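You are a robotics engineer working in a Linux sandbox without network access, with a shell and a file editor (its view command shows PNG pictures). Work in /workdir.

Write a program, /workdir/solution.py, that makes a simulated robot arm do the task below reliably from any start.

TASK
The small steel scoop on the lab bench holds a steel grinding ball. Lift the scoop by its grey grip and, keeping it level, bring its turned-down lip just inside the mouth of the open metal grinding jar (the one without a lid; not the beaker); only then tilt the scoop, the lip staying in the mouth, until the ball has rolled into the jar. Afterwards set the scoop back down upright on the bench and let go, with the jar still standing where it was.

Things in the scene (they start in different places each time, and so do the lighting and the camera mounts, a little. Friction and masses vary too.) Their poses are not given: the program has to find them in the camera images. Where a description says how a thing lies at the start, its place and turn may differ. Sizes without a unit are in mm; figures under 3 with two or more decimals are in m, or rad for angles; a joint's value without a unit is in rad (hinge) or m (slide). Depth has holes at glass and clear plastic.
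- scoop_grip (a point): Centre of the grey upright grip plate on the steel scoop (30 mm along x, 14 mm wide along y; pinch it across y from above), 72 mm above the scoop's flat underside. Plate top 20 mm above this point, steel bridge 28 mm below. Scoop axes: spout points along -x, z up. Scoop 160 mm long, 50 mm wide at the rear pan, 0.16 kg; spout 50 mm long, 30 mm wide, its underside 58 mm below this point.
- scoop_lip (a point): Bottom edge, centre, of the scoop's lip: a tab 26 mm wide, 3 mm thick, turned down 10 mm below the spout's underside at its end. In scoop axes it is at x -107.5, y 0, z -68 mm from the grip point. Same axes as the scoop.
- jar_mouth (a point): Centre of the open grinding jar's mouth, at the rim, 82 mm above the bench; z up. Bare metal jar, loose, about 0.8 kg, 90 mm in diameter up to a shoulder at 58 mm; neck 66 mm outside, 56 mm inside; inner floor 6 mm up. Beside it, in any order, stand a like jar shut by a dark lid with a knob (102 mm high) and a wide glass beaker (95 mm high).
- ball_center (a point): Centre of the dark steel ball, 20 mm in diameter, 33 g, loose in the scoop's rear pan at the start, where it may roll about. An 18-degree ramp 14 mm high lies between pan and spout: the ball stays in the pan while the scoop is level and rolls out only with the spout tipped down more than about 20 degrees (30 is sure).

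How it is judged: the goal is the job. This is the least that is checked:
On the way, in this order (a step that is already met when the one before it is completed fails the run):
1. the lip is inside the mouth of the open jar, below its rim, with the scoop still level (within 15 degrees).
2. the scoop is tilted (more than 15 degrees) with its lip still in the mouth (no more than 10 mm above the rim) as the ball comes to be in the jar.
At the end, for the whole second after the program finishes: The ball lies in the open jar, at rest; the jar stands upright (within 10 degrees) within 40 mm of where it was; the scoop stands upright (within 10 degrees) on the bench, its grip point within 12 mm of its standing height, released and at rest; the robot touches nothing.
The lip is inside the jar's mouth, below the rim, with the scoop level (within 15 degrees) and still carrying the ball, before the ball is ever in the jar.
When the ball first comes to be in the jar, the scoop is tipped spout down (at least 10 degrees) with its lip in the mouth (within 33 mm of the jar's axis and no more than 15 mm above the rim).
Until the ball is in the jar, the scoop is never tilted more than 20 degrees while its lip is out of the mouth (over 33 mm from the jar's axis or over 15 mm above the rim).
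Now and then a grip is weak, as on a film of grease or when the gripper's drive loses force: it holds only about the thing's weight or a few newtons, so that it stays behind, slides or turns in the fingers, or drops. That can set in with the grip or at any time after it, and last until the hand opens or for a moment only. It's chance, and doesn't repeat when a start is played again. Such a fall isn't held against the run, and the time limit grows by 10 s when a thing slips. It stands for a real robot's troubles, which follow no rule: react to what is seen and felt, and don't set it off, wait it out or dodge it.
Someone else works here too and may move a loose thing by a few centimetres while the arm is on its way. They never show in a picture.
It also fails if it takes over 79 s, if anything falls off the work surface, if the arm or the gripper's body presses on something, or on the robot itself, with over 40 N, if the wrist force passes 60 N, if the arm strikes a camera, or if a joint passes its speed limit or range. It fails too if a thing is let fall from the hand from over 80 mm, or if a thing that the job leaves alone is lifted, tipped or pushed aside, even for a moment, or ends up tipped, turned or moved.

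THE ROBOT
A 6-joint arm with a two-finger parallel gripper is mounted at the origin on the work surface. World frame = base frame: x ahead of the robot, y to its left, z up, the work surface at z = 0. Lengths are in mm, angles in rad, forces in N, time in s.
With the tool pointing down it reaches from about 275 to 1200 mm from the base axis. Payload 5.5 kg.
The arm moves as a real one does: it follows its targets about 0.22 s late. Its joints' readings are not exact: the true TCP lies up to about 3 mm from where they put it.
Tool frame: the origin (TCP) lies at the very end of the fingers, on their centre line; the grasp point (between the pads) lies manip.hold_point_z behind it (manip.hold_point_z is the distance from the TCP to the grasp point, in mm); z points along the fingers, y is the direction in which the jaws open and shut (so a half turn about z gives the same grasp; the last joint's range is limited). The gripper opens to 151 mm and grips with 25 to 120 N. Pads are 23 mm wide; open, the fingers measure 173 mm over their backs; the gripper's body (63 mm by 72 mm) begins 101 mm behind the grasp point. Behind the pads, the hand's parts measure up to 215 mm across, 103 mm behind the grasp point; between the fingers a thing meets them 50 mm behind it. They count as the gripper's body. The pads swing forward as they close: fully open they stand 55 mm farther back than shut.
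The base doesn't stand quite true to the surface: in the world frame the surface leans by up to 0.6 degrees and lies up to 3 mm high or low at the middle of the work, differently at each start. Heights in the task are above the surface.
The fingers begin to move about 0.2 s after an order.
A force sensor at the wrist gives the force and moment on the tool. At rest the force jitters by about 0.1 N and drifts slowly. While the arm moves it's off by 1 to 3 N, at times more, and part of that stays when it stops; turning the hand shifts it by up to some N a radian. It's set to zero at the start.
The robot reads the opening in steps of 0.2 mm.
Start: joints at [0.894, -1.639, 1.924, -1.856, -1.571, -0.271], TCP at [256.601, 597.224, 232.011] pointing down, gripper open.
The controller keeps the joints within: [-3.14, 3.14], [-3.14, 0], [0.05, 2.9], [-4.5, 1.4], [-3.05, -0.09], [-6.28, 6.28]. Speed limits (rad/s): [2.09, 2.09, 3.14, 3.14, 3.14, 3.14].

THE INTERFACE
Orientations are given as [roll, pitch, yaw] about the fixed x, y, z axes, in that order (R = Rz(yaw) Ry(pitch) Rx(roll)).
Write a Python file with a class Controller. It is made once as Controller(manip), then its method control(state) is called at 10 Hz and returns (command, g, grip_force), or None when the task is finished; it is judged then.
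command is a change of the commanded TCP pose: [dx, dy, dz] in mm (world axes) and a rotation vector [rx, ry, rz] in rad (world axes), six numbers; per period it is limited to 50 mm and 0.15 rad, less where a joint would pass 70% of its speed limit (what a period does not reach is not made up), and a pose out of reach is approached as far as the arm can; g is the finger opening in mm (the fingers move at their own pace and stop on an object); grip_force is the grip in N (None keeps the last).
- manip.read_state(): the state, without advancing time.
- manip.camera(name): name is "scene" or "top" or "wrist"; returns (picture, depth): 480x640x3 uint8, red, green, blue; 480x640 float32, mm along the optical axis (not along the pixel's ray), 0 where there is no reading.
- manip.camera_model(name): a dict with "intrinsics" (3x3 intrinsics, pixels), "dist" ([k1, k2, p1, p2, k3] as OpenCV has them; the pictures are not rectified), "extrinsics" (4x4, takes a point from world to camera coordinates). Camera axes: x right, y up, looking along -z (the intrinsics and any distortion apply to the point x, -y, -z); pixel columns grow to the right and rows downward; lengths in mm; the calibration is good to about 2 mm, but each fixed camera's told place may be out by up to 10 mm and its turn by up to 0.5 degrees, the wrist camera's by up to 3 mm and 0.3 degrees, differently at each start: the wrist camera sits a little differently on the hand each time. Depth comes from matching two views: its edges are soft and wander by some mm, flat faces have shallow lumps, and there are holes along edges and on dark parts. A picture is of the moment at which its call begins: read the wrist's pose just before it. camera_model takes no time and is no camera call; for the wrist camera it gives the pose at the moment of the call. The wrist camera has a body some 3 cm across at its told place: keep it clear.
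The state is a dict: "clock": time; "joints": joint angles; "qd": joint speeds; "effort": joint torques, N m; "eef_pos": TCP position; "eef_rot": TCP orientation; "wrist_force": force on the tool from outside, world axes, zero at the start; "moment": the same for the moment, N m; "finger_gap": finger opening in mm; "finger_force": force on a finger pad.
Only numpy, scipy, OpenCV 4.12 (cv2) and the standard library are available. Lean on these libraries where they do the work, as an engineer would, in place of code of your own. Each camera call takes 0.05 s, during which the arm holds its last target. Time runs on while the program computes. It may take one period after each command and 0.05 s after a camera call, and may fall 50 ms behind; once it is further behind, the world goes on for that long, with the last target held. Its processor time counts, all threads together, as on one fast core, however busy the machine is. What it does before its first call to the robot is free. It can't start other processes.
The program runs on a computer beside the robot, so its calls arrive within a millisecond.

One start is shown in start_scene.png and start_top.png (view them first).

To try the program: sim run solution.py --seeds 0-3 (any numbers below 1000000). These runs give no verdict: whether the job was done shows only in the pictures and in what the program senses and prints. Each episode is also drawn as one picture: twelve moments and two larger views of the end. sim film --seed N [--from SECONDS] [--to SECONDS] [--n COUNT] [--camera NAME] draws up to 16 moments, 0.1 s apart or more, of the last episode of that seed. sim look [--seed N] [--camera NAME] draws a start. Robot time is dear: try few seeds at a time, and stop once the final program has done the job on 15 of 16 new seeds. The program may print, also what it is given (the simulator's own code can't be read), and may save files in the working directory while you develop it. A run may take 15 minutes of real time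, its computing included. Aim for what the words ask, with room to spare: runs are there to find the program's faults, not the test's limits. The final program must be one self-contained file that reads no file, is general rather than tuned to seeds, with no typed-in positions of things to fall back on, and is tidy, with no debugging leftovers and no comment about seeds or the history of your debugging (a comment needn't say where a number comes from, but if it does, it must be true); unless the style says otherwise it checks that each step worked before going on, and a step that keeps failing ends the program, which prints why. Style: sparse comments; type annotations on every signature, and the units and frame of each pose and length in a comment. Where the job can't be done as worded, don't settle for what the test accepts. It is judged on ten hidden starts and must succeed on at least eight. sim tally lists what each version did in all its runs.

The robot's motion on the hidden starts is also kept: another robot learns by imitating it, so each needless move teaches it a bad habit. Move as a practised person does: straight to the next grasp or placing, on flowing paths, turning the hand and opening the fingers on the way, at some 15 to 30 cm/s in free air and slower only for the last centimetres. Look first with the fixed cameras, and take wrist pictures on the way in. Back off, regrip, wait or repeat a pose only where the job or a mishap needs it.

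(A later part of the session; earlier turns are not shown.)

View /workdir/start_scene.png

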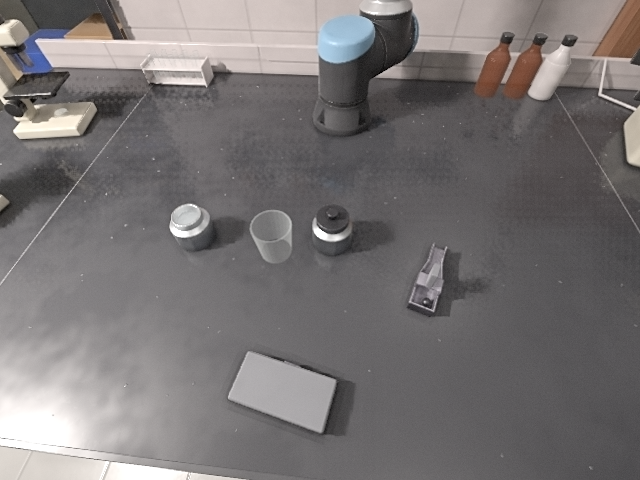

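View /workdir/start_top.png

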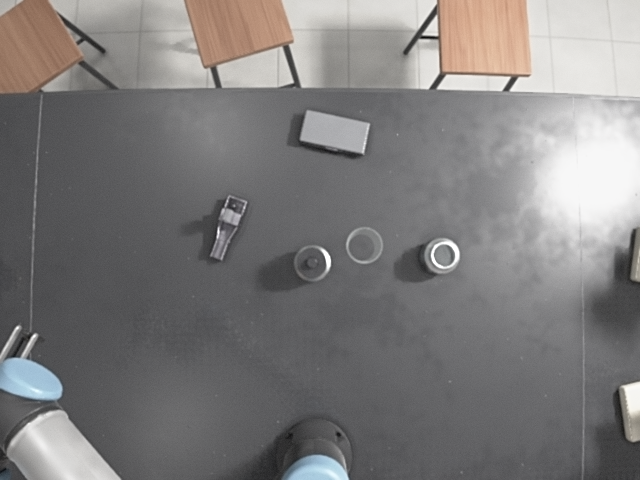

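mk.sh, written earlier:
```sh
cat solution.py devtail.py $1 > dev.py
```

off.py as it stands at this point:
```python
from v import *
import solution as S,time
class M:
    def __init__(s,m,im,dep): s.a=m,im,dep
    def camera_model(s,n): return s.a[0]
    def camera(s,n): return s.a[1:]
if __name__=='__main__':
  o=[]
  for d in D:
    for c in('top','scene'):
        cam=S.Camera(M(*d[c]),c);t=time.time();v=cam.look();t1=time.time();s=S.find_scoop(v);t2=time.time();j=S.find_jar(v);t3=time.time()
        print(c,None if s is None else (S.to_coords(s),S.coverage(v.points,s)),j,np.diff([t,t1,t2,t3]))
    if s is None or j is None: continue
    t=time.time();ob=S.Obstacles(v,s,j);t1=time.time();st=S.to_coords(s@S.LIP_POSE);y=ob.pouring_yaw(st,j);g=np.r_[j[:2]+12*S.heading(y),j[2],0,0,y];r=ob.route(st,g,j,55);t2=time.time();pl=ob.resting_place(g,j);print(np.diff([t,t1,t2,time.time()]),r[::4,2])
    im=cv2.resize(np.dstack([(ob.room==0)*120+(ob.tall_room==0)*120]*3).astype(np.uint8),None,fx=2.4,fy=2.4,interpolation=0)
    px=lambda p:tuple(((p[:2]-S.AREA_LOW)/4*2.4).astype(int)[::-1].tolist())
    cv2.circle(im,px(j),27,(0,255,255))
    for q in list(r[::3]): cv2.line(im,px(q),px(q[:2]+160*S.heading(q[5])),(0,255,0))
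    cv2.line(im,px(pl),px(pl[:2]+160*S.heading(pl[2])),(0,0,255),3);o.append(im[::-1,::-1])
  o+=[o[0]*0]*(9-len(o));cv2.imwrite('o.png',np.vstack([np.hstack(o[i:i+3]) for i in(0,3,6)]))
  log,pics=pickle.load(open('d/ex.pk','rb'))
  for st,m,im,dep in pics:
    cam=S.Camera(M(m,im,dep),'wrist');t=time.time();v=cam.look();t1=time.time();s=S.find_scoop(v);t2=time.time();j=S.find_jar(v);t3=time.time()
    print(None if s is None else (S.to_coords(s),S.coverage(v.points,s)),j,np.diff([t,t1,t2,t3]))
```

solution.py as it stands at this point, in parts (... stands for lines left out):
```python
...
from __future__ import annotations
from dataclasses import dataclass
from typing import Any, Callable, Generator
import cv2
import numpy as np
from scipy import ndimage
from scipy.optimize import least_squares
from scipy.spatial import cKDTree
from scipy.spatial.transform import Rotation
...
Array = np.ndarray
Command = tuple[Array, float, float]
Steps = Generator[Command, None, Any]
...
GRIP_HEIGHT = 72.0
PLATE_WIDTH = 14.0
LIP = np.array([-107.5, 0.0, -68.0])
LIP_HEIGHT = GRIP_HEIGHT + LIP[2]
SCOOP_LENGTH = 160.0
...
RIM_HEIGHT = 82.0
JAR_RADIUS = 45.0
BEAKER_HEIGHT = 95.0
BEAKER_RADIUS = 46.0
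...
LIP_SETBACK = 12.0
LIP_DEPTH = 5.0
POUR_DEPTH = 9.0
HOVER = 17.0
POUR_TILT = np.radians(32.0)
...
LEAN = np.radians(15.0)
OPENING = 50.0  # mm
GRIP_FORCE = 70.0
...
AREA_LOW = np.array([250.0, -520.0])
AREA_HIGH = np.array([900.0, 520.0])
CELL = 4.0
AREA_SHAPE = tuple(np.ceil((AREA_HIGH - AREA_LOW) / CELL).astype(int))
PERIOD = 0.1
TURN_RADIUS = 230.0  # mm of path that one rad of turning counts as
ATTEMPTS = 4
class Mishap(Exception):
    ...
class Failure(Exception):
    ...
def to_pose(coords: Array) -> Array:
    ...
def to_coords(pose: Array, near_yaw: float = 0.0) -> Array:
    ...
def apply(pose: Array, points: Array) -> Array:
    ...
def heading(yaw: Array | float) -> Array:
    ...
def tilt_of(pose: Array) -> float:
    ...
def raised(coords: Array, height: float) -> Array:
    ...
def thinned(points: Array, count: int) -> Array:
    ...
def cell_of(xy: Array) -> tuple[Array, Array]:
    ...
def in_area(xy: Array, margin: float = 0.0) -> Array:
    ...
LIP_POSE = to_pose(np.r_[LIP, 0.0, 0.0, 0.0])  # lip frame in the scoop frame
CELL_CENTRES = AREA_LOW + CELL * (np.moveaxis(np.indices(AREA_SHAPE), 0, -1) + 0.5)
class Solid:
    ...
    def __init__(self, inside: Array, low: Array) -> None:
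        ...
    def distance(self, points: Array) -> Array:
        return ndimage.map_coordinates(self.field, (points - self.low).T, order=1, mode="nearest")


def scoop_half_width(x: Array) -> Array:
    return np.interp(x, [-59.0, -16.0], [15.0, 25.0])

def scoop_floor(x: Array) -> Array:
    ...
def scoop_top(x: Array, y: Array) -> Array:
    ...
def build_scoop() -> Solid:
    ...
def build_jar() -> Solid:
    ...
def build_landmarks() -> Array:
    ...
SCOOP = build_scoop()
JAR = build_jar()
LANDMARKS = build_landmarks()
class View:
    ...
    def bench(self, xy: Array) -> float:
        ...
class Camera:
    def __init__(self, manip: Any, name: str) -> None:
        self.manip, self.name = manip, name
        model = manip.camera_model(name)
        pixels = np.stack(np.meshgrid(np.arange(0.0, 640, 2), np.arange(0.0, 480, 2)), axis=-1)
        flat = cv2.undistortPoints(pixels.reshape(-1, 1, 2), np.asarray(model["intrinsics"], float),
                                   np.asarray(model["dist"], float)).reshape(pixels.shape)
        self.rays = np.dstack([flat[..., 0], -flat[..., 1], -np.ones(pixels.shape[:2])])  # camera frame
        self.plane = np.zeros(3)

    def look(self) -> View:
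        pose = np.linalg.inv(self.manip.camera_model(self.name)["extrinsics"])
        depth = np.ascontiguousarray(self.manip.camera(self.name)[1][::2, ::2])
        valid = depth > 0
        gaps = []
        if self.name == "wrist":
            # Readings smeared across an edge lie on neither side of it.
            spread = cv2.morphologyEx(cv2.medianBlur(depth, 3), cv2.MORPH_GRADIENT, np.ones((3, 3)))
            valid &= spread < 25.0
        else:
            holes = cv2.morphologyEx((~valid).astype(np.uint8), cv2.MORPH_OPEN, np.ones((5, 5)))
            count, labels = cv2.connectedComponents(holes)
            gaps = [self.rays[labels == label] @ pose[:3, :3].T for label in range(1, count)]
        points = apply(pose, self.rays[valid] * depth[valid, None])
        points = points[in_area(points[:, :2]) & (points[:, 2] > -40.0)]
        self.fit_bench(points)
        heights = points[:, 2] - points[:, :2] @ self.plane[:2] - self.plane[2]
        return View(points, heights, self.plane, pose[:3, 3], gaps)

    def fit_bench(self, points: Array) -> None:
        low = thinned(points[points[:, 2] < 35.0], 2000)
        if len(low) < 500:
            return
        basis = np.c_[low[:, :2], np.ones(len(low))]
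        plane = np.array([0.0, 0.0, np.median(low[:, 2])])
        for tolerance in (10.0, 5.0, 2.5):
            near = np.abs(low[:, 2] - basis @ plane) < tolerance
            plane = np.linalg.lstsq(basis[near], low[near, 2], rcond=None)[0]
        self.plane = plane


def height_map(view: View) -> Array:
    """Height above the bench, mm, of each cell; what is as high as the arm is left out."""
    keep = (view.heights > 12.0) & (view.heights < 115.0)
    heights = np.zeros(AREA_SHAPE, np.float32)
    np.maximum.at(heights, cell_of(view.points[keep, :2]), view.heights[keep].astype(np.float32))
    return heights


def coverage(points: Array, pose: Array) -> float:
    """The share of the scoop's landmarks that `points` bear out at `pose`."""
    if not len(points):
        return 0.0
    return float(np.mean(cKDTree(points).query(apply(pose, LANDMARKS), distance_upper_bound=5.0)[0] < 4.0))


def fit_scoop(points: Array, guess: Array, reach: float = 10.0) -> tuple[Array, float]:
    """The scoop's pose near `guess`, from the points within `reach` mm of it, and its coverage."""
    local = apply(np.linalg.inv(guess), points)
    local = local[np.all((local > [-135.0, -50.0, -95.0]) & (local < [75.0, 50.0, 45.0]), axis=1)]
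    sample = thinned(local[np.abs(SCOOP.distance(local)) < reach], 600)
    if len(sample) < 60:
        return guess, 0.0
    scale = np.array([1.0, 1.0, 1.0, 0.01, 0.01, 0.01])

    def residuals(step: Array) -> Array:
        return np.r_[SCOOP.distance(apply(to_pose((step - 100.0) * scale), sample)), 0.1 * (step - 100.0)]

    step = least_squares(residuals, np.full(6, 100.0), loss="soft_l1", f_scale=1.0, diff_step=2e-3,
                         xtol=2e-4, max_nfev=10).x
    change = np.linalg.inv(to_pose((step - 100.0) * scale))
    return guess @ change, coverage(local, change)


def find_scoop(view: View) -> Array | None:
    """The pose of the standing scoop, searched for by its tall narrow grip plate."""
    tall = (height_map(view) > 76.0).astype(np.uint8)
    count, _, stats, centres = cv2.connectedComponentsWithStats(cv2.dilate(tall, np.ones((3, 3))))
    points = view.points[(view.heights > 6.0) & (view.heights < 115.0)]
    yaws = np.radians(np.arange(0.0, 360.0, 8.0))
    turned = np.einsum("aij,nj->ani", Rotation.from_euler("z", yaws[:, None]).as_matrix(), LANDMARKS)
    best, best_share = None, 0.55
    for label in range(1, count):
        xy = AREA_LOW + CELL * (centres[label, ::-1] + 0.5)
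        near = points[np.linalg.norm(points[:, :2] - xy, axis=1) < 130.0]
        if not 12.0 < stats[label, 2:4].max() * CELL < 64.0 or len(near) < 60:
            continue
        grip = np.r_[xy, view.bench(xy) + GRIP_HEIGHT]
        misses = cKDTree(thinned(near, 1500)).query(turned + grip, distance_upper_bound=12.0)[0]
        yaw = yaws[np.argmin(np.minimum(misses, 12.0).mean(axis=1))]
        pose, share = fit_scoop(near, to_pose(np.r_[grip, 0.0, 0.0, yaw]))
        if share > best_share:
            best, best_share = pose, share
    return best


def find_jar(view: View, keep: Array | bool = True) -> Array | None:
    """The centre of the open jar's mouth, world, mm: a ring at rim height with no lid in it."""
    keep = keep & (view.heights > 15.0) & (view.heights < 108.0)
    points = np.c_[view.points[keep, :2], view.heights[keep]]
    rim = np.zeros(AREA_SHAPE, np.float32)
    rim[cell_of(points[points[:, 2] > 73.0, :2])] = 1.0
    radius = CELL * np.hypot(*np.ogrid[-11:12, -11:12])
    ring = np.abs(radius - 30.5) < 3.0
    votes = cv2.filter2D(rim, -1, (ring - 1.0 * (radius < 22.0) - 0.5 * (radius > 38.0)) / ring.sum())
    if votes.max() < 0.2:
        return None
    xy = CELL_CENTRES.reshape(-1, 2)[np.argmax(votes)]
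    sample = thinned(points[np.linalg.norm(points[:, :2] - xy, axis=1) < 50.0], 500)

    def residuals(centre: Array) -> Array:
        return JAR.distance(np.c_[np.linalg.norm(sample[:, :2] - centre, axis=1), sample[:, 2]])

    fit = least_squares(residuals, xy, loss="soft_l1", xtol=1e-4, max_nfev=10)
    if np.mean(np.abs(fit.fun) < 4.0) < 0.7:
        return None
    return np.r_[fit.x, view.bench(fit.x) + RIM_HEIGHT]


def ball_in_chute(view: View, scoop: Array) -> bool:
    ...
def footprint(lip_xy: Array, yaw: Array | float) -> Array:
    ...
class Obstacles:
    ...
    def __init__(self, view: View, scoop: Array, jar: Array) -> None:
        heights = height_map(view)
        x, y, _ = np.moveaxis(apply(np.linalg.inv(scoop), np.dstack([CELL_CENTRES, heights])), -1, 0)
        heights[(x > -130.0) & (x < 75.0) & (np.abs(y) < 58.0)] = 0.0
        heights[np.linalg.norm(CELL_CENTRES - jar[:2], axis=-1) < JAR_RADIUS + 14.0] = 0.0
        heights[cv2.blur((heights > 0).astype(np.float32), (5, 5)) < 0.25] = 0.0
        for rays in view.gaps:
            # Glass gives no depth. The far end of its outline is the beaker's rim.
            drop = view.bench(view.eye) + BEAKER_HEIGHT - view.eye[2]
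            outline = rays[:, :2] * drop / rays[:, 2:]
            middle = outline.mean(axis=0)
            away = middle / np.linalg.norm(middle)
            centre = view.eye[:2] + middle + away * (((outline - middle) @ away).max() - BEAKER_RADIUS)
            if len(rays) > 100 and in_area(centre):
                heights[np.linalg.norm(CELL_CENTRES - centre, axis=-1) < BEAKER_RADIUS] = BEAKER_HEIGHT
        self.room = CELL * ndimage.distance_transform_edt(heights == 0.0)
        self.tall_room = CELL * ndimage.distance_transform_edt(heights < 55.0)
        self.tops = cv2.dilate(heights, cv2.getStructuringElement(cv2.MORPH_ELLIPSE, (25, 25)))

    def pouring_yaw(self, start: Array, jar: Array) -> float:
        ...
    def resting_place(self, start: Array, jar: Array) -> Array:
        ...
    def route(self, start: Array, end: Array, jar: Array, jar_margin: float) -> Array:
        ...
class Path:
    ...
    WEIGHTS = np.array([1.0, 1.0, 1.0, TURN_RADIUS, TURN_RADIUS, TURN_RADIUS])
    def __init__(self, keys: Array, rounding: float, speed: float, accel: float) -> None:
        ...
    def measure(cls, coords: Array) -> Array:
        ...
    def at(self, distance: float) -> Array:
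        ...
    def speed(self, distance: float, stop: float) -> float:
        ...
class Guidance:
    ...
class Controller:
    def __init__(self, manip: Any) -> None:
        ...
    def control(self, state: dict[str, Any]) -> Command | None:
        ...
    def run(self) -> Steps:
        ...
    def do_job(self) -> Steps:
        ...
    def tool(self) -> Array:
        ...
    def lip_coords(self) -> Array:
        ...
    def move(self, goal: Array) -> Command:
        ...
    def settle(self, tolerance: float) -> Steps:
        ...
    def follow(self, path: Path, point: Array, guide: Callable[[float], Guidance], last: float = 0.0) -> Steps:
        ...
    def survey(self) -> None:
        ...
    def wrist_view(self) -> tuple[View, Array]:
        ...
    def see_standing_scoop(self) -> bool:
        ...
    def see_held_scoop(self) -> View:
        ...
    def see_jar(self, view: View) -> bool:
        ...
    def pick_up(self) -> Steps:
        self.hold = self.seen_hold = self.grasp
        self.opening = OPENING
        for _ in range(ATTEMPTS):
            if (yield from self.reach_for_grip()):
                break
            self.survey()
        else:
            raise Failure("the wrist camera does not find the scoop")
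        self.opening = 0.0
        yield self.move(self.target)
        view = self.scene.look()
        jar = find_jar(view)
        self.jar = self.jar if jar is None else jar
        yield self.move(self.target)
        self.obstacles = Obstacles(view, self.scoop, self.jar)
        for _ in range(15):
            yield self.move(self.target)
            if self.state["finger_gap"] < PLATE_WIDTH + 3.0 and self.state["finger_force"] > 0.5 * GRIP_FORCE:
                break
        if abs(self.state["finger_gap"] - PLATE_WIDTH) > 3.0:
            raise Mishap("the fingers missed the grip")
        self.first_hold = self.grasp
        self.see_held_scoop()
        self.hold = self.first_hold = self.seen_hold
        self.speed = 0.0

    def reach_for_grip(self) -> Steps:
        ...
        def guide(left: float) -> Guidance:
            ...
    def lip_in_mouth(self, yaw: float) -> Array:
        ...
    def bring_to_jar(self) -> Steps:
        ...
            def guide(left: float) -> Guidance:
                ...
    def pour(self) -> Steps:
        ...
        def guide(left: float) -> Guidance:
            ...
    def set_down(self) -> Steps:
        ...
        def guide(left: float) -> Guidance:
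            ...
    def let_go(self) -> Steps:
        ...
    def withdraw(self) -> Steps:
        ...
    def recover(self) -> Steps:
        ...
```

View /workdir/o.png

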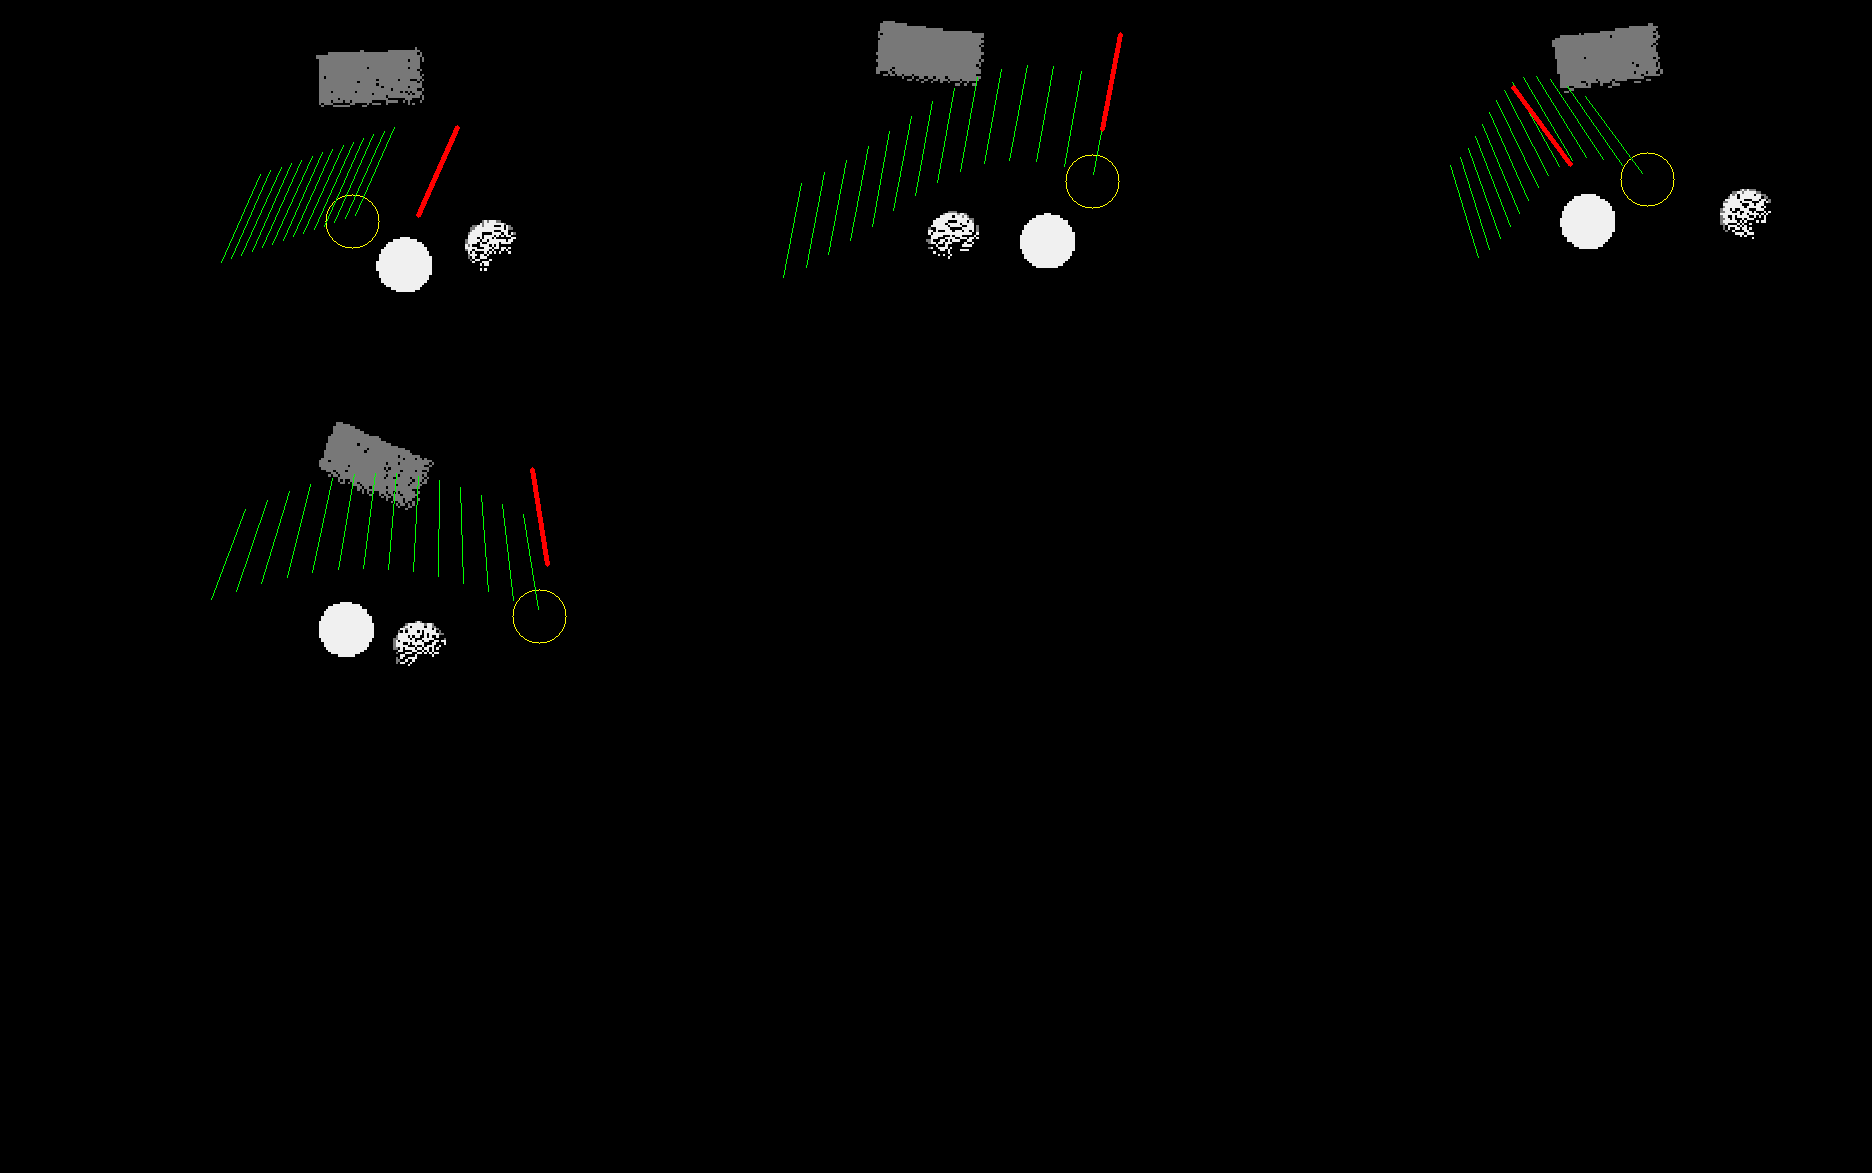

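```bash
cd /workdir; python3 - <<'E'
s=open('solution.py').read()
def rep(a,b):
    global s
    assert s.count(a)==1,a
    s=s.replace(a,b)
rep('''        pixels = np.stack(np.meshgrid(np.arange(0.0, 640, 2), np.arange(0.0, 480, 2)), axis=-1)
        flat = cv2.undistortPoints(pixels.reshape(-1, 1, 2), np.asarray(model["intrinsics"], float),
                                   np.asarray(model["dist"], float)).reshape(pixels.shape)
        self.rays = np.dstack([flat[..., 0], -flat[..., 1], -np.ones(pixels.shape[:2])])  # camera frame
''','''        self.stride = 2 if name == "wrist" else 1
        intrinsics = np.asarray(model["intrinsics"], float)
        pixels = np.stack(np.meshgrid(np.linspace(-0.5, 639.5, 161)[:-1] + 2.0,
                                      np.linspace(-0.5, 479.5, 121)[:-1] + 2.0), axis=-1)
        flat = cv2.undistortPoints(pixels.reshape(-1, 1, 2), intrinsics, np.asarray(model["dist"], float))
        flat = cv2.resize(flat.reshape(pixels.shape).astype(np.float32), (640, 480))[::self.stride, ::self.stride]
        self.rays = np.dstack([flat[..., 0], -flat[..., 1], -np.ones_like(flat[..., 0])])  # camera frame
''')
rep("[1][::2, ::2])","[1][::self.stride, ::self.stride])")
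rep("cv2.MORPH_OPEN, np.ones((5, 5)))","cv2.MORPH_OPEN, np.ones((9, 9)))")
rep("len(rays) > 100","len(rays) > 400")
rep('''        points = apply(pose, self.rays[valid] * depth[valid, None])
        points = points[in_area(points[:, :2]) & (points[:, 2] > -40.0)]
''','''        cloud = cv2.transform(cv2.multiply(self.rays, cv2.merge([depth] * 3)), pose[:3])
        valid &= cv2.inRange(cloud, (*AREA_LOW, -40.0), (*AREA_HIGH, 400.0)) > 0
        points = cloud.reshape(-1, 3).compress(valid.ravel(), axis=0)
''')
rep("        low = thinned(points[points[:, 2] < 35.0], 2000)\n","        low = thinned(points, 2500)\n        low = low[low[:, 2] < 35.0]\n")
rep("points[:, :2] @ self.plane[:2] - self.plane[2]","self.plane[0] * points[:, 0] - self.plane[1] * points[:, 1] - self.plane[2]")
rep('''    scale = np.array([1.0, 1.0, 1.0, 0.01, 0.01, 0.01])

    def residuals(step: Array) -> Array:
        return np.r_[SCOOP.distance(apply(to_pose((step - 100.0) * scale), sample)), 0.1 * (step - 100.0)]

    step = least_squares(residuals, np.full(6, 100.0), loss="soft_l1", f_scale=1.0, diff_step=2e-3,
                         xtol=2e-4, max_nfev=10).x
    change = np.linalg.inv(to_pose((step - 100.0) * scale))
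''','''
    def motion(step: Array) -> Array:
        """A shift in mm and a rotation vector in hundredths of a rad, as a pose."""
        pose = np.eye(4)
        pose[:3, :3], pose[:3, 3] = cv2.Rodrigues(0.01 * step[3:])[0], step[:3]
        return pose

    def residuals(step: Array) -> Array:
        return np.concatenate([SCOOP.distance(apply(motion(step), sample)), 0.1 * step])

    def jacobian(step: Array) -> Array:
        moved = apply(motion(step), sample)
        normals = SCOOP.slope(moved)
        return np.vstack([np.c_[normals, 0.01 * np.cross(moved, normals)], 0.1 * np.eye(6)])

    step = least_squares(residuals, np.full(6, 1e-3), jacobian, loss="soft_l1", x_scale=1e-3, ftol=1e-3,
                         max_nfev=12).x
    change = np.linalg.inv(motion(step))
'''.replace("np.full(6, 1e-3), jacobian, loss=\"soft_l1\", x_scale=1e-3, ftol=1e-3,\n                         max","np.zeros(6), jacobian, loss=\"soft_l1\", x_scale=3.0, ftol=1e-3, max"))
rep("< reach], 600)","< reach], 1200)")
rep('''order=1, mode="nearest")
''','''order=1, mode="nearest")

    def slope(self, points: Array) -> Array:
        steps = 0.5 * np.eye(points.shape[1])
        return np.column_stack([self.distance(points + step) - self.distance(points - step) for step in steps])
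''')
rep("    local = apply(np.linalg.inv(guess), points)\n    local = local[np.all((local > [-135.0, -50.0, -95.0]) & (local < [75.0, 50.0, 45.0]), axis=1)]\n","    local = apply(np.linalg.inv(guess), points)\n    local = local[(np.abs(local[:, 0] + 30.0) < 105.0) & (np.abs(local[:, 1]) < 50.0)]\n")
rep("        self.jar = self.jar if jar is None else jar\n","        self.jar = self.jar if jar is None else jar\n        self.jar[2] = self.wrist.plane @ np.r_[self.jar[:2], 1.0] + RIM_HEIGHT\n")
open('solution.py','w').write(s)
E
OMP_NUM_THREADS=1 python3 off.py
```

```text
top (array([564.985, 112.686,  84.894,  -0.008,  -0.063,  -0.426]), 0.6666666666666666) None [0.017 0.048 0.007]
scene (array([562.281, 106.636,  84.153,   0.015,  -0.003,  -0.433]), 0.5833333333333334) [532.177 -67.171  90.693] [0.014 0.049 0.021]
[0.013 0.003 0.018] [ 66.219  75.977  85.736  95.495 105.253 107.693 107.693 107.693 107.693
 107.693]
top (array([494.26 , 308.048,  84.371,  -0.043,  -0.072,  -0.045]), 0.6111111111111112) None [0.018 0.051 0.007]
scene (array([479.446, 309.028,  74.96 ,  -0.02 ,  -0.047,  -0.015]), 0.6388888888888888) [ 596.517 -243.351   73.85 ] [0.014 0.054 0.02 ]
[0.014 0.004 0.019] [17.85  17.85  17.85  17.85  40.733 53.836 53.988 59.19  84.473 90.85 ]
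top None None [0.015 0.038 0.008]
scene (array([594.249, 158.245,  70.608,  -0.014,  -0.028,  -0.242]), 0.5555555555555556) [513.893 -59.179  77.937] [0.015 0.049 0.024]
[0.015 0.004 0.02 ] [38.744 49.056 59.334 69.558 79.728 89.868 94.937 94.937 94.937 94.937]
top (array([544.464, 243.014,  66.901,  -0.078,  -0.054,  -0.202]), 0.6944444444444444) None [0.013 0.048 0.008]
scene (array([544.076, 236.401,  83.654,  -0.021,   0.001,  -0.176]), 0.6666666666666666) [ 599.559 -260.061   92.979] [0.014 0.039 0.019]
[0.014 0.004 0.019] [ 36.979  36.979  36.979  36.979  54.122  77.223  71.655  80.647 103.891
 109.979]
top (array([562.763, 183.035,  73.63 ,  -0.059,  -0.041,   0.298]), 0.6944444444444444) None [0.012 0.046 0.008]
scene (array([573.992, 168.002,  66.363,  -0.022,  -0.   ,   0.287]), 0.75) [ 602.515 -146.112   74.143] [0.014 0.03  0.025]
[0.014 0.003 0.018] [18.143 18.143 24.304 37.466 49.501 60.845 72.289 84.57  91.143 91.143]
top (array([653.464, 133.594,  79.522,  -0.009,  -0.018,  -0.468]), 0.5833333333333334) None [0.01  0.044 0.007]
scene (array([654.469, 130.634,  74.914,  -0.016,  -0.006,  -0.367]), 0.6388888888888888) [ 525.006 -379.903   81.721] [0.013 0.037 0.022]
[0.015 0.004 0.019] [25.721 32.927 54.554 60.93  62.562 62.562 61.571 72.246 93.365 98.721]
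top (array([534.111, 190.968,  80.43 ,  -0.006,  -0.042,   0.097]), 0.5555555555555556) None [0.013 0.045 0.008]
scene (array([539.079, 191.536,  81.838,   0.001,  -0.008,   0.124]), 0.6388888888888888) [ 527.649 -308.233   88.505] [0.015 0.04  0.023]
[0.009 0.003 0.016] [ 32.505  32.505  32.505  36.183  57.454  67.931  68.511  68.511  86.166
 105.505]
top (array([588.896, 261.923,  76.886,   0.041,  -0.054,  -0.45 ]), 0.6666666666666666) None [0.008 0.036 0.006]
scene (array([586.194, 270.61 ,  76.271,  -0.013,  -0.022,  -0.362]), 0.6666666666666666) [410.368 -78.326  81.184] [0.016 0.052 0.027]
[0.014 0.004 0.019] [25.184 25.184 26.239 39.261 52.289 65.34  78.432 91.582 98.184 98.184]
(array([566.861, 111.03 ,  77.6  ,  -0.007,   0.009,  -0.402]), 0.8888888888888888) [534.978 -63.217  86.937] [0.005 0.037 0.014]
(array([566.683, 110.919,  77.479,   0.007,   0.01 ,  -0.396]), 0.8888888888888888) [534.839 -63.074  86.96 ] [0.005 0.036 0.015]
(array([566.869, 111.632,  77.573,  -0.012,   0.008,  -0.398]), 0.9166666666666666) [534.899 -62.92   86.846] [0.004 0.028 0.011]
(array([566.993, 111.748,  77.427,  -0.014,   0.009,  -0.398]), 0.8888888888888888) [534.931 -63.175  86.82 ] [0.005 0.035 0.015]
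(array([566.586, 111.435,  77.313,  -0.008,   0.01 ,  -0.403]), 0.9166666666666666) [534.732 -63.238  86.76 ] [0.004 0.043 0.016]
(array([566.562, 111.474,  77.428,  -0.002,   0.008,  -0.403]), 0.9722222222222222) [534.816 -63.092  86.737] [0.005 0.048 0.015]
(array([566.73 , 111.671,  77.347,  -0.011,   0.008,  -0.398]), 0.9722222222222222) [534.84  -63.147  86.664] [0.004 0.041 0.012]
(array([566.39 , 110.821,  77.163,   0.006,   0.008,  -0.404]), 1.0) [535.136 -63.159  86.514] [0.006 0.039 0.015]
(array([566.426, 111.54 ,  77.08 ,  -0.003,   0.008,  -0.402]), 0.9444444444444444) [535.199 -63.144  86.493] [0.005 0.058 0.013]
(array([563.912, 112.106,  77.655,   0.009,   0.007,  -0.402]), 0.9166666666666666) None [0.005 0.038 0.007]
(array([564.185, 113.96 ,  77.658,   0.01 ,   0.005,  -0.407]), 0.8888888888888888) [533.669 -61.391  85.425] [0.005 0.039 0.014]
None [536.992 -64.466  86.771] [0.005 0.042 0.017]
```

```bash
cd /workdir; python3 - <<'E'
s=open('solution.py').read()
def rep(a,b):
    global s
    assert s.count(a)==1,a
    s=s.replace(a,b)
rep('def coverage(points: Array, pose: Array) -> float:','def coverage(points: Array, pose: Array, tolerance: float = 4.0) -> float:')
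rep('bear out at `pose`.','bear out at `pose`, to `tolerance` mm.')
rep('''    return float(np.mean(cKDTree(points).query(apply(pose, LANDMARKS), distance_upper_bound=5.0)[0] < 4.0))''','''    tree = cKDTree(points, balanced_tree=False, compact_nodes=False)
    return float(np.mean(tree.query(apply(pose, LANDMARKS), distance_upper_bound=tolerance)[0] < tolerance))''')
rep('''        pose, share = fit_scoop(near, to_pose(np.r_[grip, 0.0, 0.0, yaw]))
''','''        pose, _ = fit_scoop(near, to_pose(np.r_[grip, 0.0, 0.0, yaw]))
        share = coverage(near, pose, 7.0)
''')
rep("None, 0.55","None, 0.68")
rep("points[:, 2] > 73.0","points[:, 2] > 69.0")
open('solution.py','w').write(s)
E
sed -i 's/S.coverage(v.points,s)/S.coverage(v.points,s,7)/' off.py; OMP_NUM_THREADS=1 python3 off.py | grep -E "^(top|scene|\(|None)"; sh mk.sh; sim run dev.py --seeds 0-1
```

```text
top (array([564.985, 112.686,  84.894,  -0.008,  -0.063,  -0.426]), 0.8333333333333334) None [0.015 0.043 0.006]
scene (array([562.281, 106.636,  84.153,   0.015,  -0.003,  -0.433]), 0.8333333333333334) [531.921 -67.754  90.687] [0.008 0.037 0.02 ]
top (array([494.26 , 308.048,  84.371,  -0.043,  -0.072,  -0.045]), 0.6944444444444444) [ 607.097 -242.283   85.728] [0.017 0.046 0.02 ]
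scene (array([479.446, 309.028,  74.96 ,  -0.02 ,  -0.047,  -0.015]), 0.8055555555555556) [ 596.517 -243.351   73.85 ] [0.013 0.052 0.018]
top (array([596.516, 149.147,  74.117,  -0.014,  -0.02 ,  -0.248]), 0.75) None [0.012 0.035 0.007]
scene (array([594.249, 158.245,  70.608,  -0.014,  -0.028,  -0.242]), 0.8055555555555556) [513.893 -59.179  77.937] [0.013 0.042 0.022]
top (array([544.464, 243.014,  66.901,  -0.078,  -0.054,  -0.202]), 0.75) None [0.013 0.052 0.007]
scene (array([544.076, 236.401,  83.654,  -0.021,   0.001,  -0.176]), 0.8055555555555556) [ 599.627 -260.144   92.979] [0.014 0.039 0.019]
top (array([562.763, 183.035,  73.63 ,  -0.059,  -0.041,   0.298]), 0.7777777777777778) [ 587.793 -130.273   76.754] [0.013 0.057 0.015]
scene (array([573.992, 168.002,  66.363,  -0.022,  -0.   ,   0.287]), 0.8611111111111112) [ 602.515 -146.112   74.143] [0.013 0.027 0.018]
top (array([653.464, 133.594,  79.522,  -0.009,  -0.018,  -0.468]), 0.7222222222222222) [ 516.946 -373.503   81.074] [0.011 0.044 0.023]
scene (array([654.469, 130.634,  74.914,  -0.016,  -0.006,  -0.367]), 0.7777777777777778) [ 525.006 -379.903   81.721] [0.016 0.044 0.021]
top (array([534.111, 190.968,  80.43 ,  -0.006,  -0.042,   0.097]), 0.75) [ 524.121 -310.92    88.457] [0.007 0.034 0.017]
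scene (array([539.079, 191.536,  81.838,   0.001,  -0.008,   0.124]), 0.8611111111111112) [ 527.649 -308.233   88.505] [0.009 0.031 0.021]
top (array([588.896, 261.923,  76.886,   0.041,  -0.054,  -0.45 ]), 0.8611111111111112) None [0.013 0.056 0.007]
scene (array([586.194, 270.61 ,  76.271,  -0.013,  -0.022,  -0.362]), 0.8611111111111112) [410.368 -78.326  81.184] [0.014 0.052 0.026]
(array([566.861, 111.03 ,  77.6  ,  -0.007,   0.009,  -0.402]), 1.0) [534.978 -63.217  86.937] [0.005 0.037 0.014]
(array([566.683, 110.919,  77.479,   0.007,   0.01 ,  -0.396]), 1.0) [534.839 -63.074  86.96 ] [0.004 0.036 0.015]
(array([566.869, 111.632,  77.573,  -0.012,   0.008,  -0.398]), 1.0) [534.899 -62.92   86.846] [0.005 0.041 0.016]
(array([566.993, 111.748,  77.427,  -0.014,   0.009,  -0.398]), 1.0) [534.931 -63.175  86.82 ] [0.005 0.034 0.014]
(array([566.586, 111.435,  77.313,  -0.008,   0.01 ,  -0.403]), 1.0) [534.732 -63.238  86.76 ] [0.005 0.051 0.015]
(array([566.562, 111.474,  77.428,  -0.002,   0.008,  -0.403]), 1.0) [534.816 -63.092  86.737] [0.005 0.042 0.014]
(array([566.73 , 111.671,  77.347,  -0.011,   0.008,  -0.398]), 1.0) [534.84  -63.147  86.664] [0.005 0.044 0.015]
(array([566.39 , 110.821,  77.163,   0.006,   0.008,  -0.404]), 1.0) [535.136 -63.159  86.514] [0.005 0.04  0.016]
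(array([566.426, 111.54 ,  77.08 ,  -0.003,   0.008,  -0.402]), 1.0) [535.199 -63.144  86.493] [0.005 0.061 0.016]
(array([563.912, 112.106,  77.655,   0.009,   0.007,  -0.402]), 0.9166666666666666) None [0.005 0.038 0.007]
(array([564.185, 113.96 ,  77.658,   0.01 ,   0.005,  -0.407]), 0.9166666666666666) [533.669 -61.391  85.425] [0.005 0.042 0.015]
None [536.992 -64.473  86.771] [0.006 0.041 0.015]
seed 0: stopped at 11.80 s: the program stopped with an error, or used up its computing time (11.8 s)
  peaks (forces smoothed over 0.04 s; joint_speed as a share of its limit): {'wrist_N': 13.14, 'joint_speed': 0.54}
  printed:
    Traceback (most recent call last):
      File "/workdir/dev.py", line 769, in control
        _pk.dump((s.log,s.manip.pics),open(f,'wb'))
        ~~~~~~~~^^^^^^^^^^^^^^^^^^^^^^^^^^^^^^^^^^^
    OSError: [Errno 27] File too large
    Done: the ball is poured and the scoop stands on the bench.
    d/r_531_-67.pk pick_up@0.0 bring_to_jar@3.5 pour@5.8 set_down@7.6 withdraw@10.8 @11.7
seed 1: stopped at 13.10 s: the program stopped with an error, or used up its computing time (13.1 s)
  peaks (forces smoothed over 0.04 s; joint_speed as a share of its limit): {'wrist_N': 11.88, 'joint_speed': 0.57}
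  printed:
    Traceback (most recent call last):
      File "/workdir/dev.py", line 769, in control
        _pk.dump((s.log,s.manip.pics),open(f,'wb'))
        ~~~~~~~~^^^^^^^^^^^^^^^^^^^^^^^^^^^^^^^^^^^
    OSError: [Errno 27] File too large
    Done: the ball is poured and the scoop stands on the bench.
    d/r_602_-146.pk pick_up@0.0 bring_to_jar@3.9 pour@6.7 set_down@8.7 withdraw@12.1 @12.9
seed 0 drawn, picture: /workdir/pics/film_11_0.png
seed 1 drawn, picture: /workdir/pics/film_11_1.png
2 run
```

View /workdir/pics/film_11_1.png

```bash
cd /workdir; ls -la d; rm d/r_*; sed -i "s|_pk.dump((s.log,s.manip.pics),open(f,'wb'))|_pk.dump((s.log,[(n,a,b,cv2.imencode('.jpg',i)[1],(d[::2,::2] if n=='wrist' else d).clip(0,3000).__mul__(20).astype(np.uint16)) for n,a,b,i,d in s.manip.pics]),open(f,'wb'))|" devtail.py; sh mk.sh; sim run dev.py --seeds 2-5; ls -la d
```

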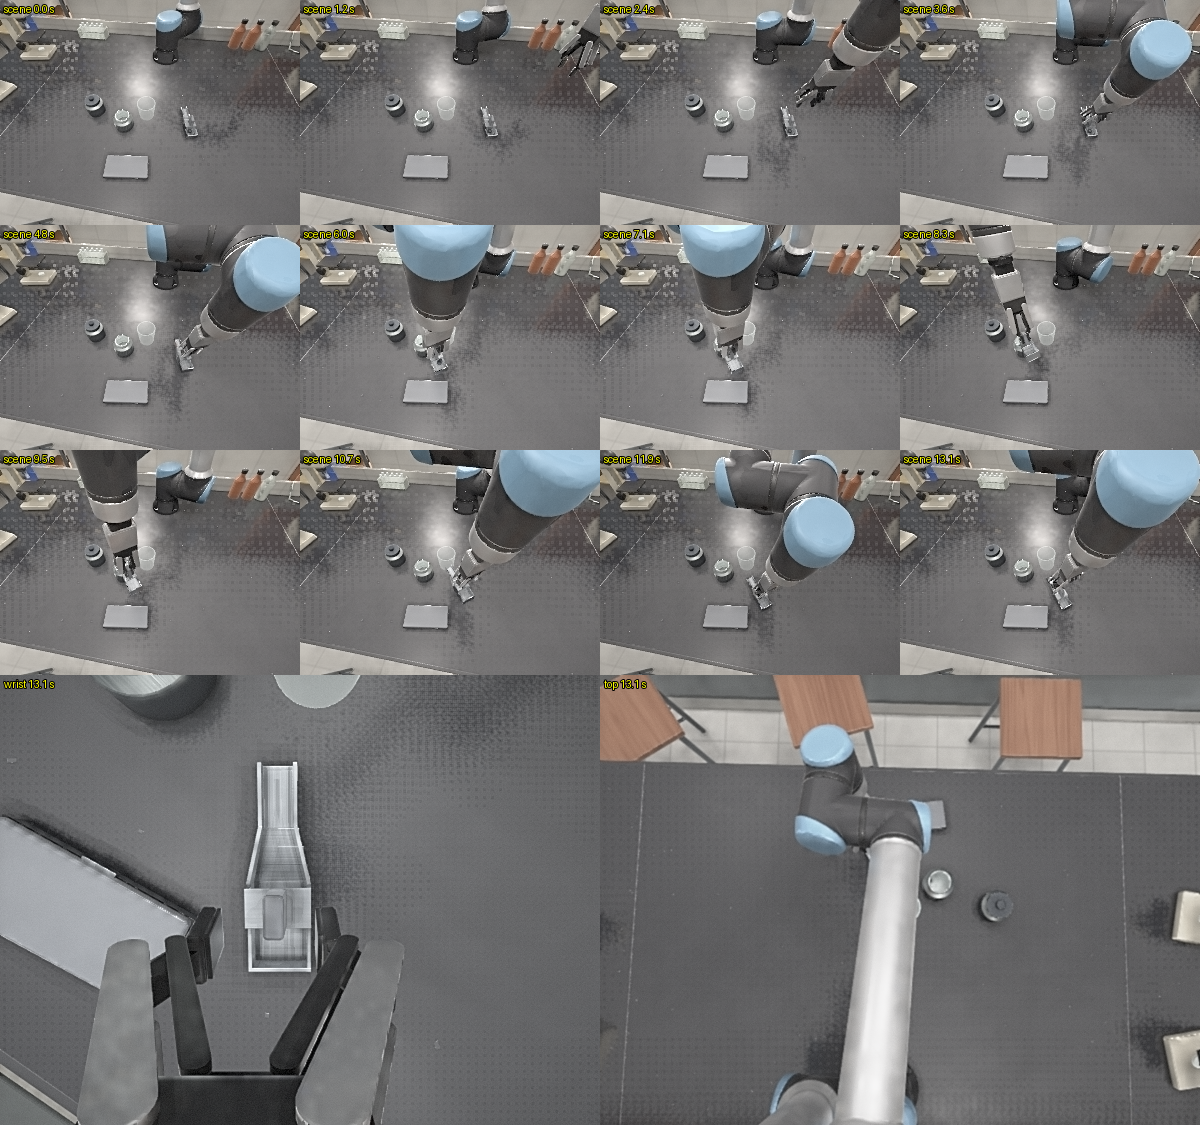

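```text
total 206796
drwxr-xr-x 2 agent agent     4096 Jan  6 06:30 .
drwxr-xr-x 4 agent agent     4096 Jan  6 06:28 ..
-rw-r--r-- 1 agent agent 25888703 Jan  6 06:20 ex.pk
-rw-r--r-- 1 agent agent  6453349 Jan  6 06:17 g1799216270034005044.pk
-rw-r--r-- 1 agent agent  6453349 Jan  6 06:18 g1799216281414759439.pk
-rw-r--r-- 1 agent agent  6453349 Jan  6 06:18 g1799216281695408026.pk
-rw-r--r-- 1 agent agent  6453349 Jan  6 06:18 g1799216281830891015.pk
-rw-r--r-- 1 agent agent  6453349 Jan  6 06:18 g1799216281951374801.pk
-rw-r--r-- 1 agent agent  6453349 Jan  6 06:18 g1799216290594236170.pk
-rw-r--r-- 1 agent agent  6453349 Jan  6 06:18 g1799216290616666120.pk
-rw-r--r-- 1 agent agent  6453349 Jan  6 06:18 g1799216291493310800.pk
-rw-r--r-- 1 agent agent 67108864 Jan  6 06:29 r_531_-67.pk
-rw-r--r-- 1 agent agent 67108864 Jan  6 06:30 r_602_-146.pk
seed 2: ran (7.75 s)
  peaks (forces smoothed over 0.04 s; joint_speed as a share of its limit): {'wrist_N': 9.51, 'joint_speed': 0.59}
  printed:
    4.8 s: the scoop slips in the fingers.
    Stopped: no recovery.
    d/r_596_-243.pk pick_up@0.0 bring_to_jar@3.4 recover@4.8 @6.3
seed 3: ran (12.5 s)
  peaks (forces smoothed over 0.04 s; joint_speed as a share of its limit): {'wrist_N': 12.87, 'joint_speed': 0.54}
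  printed:
    Done: the ball is poured and the scoop stands on the bench.
    d/r_513_-59.pk pick_up@0.0 bring_to_jar@3.5 pour@5.8 set_down@7.2 withdraw@10.2 @11.1
seed 4: ran (13.8 s)
  peaks (forces smoothed over 0.04 s; joint_speed as a share of its limit): {'wrist_N': 11.89, 'joint_speed': 0.57}
  printed:
    Done: the ball is poured and the scoop stands on the bench.
    d/r_599_-260.pk pick_up@0.0 bring_to_jar@3.4 pour@6.8 set_down@8.6 withdraw@11.4 @12.3
seed 5: ran (14.9 s)
  peaks (forces smoothed over 0.04 s; joint_speed as a share of its limit): {'wrist_N': 8.69, 'joint_speed': 0.51}
  printed:
    Done: the ball is poured and the scoop stands on the bench.
    d/r_525_-379.pk pick_up@0.0 bring_to_jar@3.6 pour@7.7 set_down@9.7 withdraw@12.6 @13.4
seed 2 drawn, picture: /workdir/pics/film_15_2.png
seed 3 drawn, picture: /workdir/pics/film_15_3.png
seed 4 drawn, picture: /workdir/pics/film_15_4.png
seed 5 drawn, picture: /workdir/pics/film_15_5.png
4 run
total 132424
drwxr-xr-x 2 agent agent     4096 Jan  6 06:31 .
drwxr-xr-x 4 agent agent     4096 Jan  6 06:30 ..
-rw-r--r-- 1 agent agent 25888703 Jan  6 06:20 ex.pk
-rw-r--r-- 1 agent agent  6453349 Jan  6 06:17 g1799216270034005044.pk
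-rw-r--r-- 1 agent agent  6453349 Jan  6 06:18 g1799216281414759439.pk
-rw-r--r-- 1 agent agent  6453349 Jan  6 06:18 g1799216281695408026.pk
-rw-r--r-- 1 agent agent  6453349 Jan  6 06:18 g1799216281830891015.pk
-rw-r--r-- 1 agent agent  6453349 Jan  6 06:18 g1799216281951374801.pk
-rw-r--r-- 1 agent agent  6453349 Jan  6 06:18 g1799216290594236170.pk
-rw-r--r-- 1 agent agent  6453349 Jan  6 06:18 g1799216290616666120.pk
-rw-r--r-- 1 agent agent  6453349 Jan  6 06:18 g1799216291493310800.pk
-rw-r--r-- 1 agent agent 14455584 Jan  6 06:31 r_513_-59.pk
-rw-r--r-- 1 agent agent 17851215 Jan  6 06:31 r_525_-379.pk
-rw-r--r-- 1 agent agent  9317500 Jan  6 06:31 r_596_-243.pk
-rw-r--r-- 1 agent agent 16427284 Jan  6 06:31 r_599_-260.pk
```

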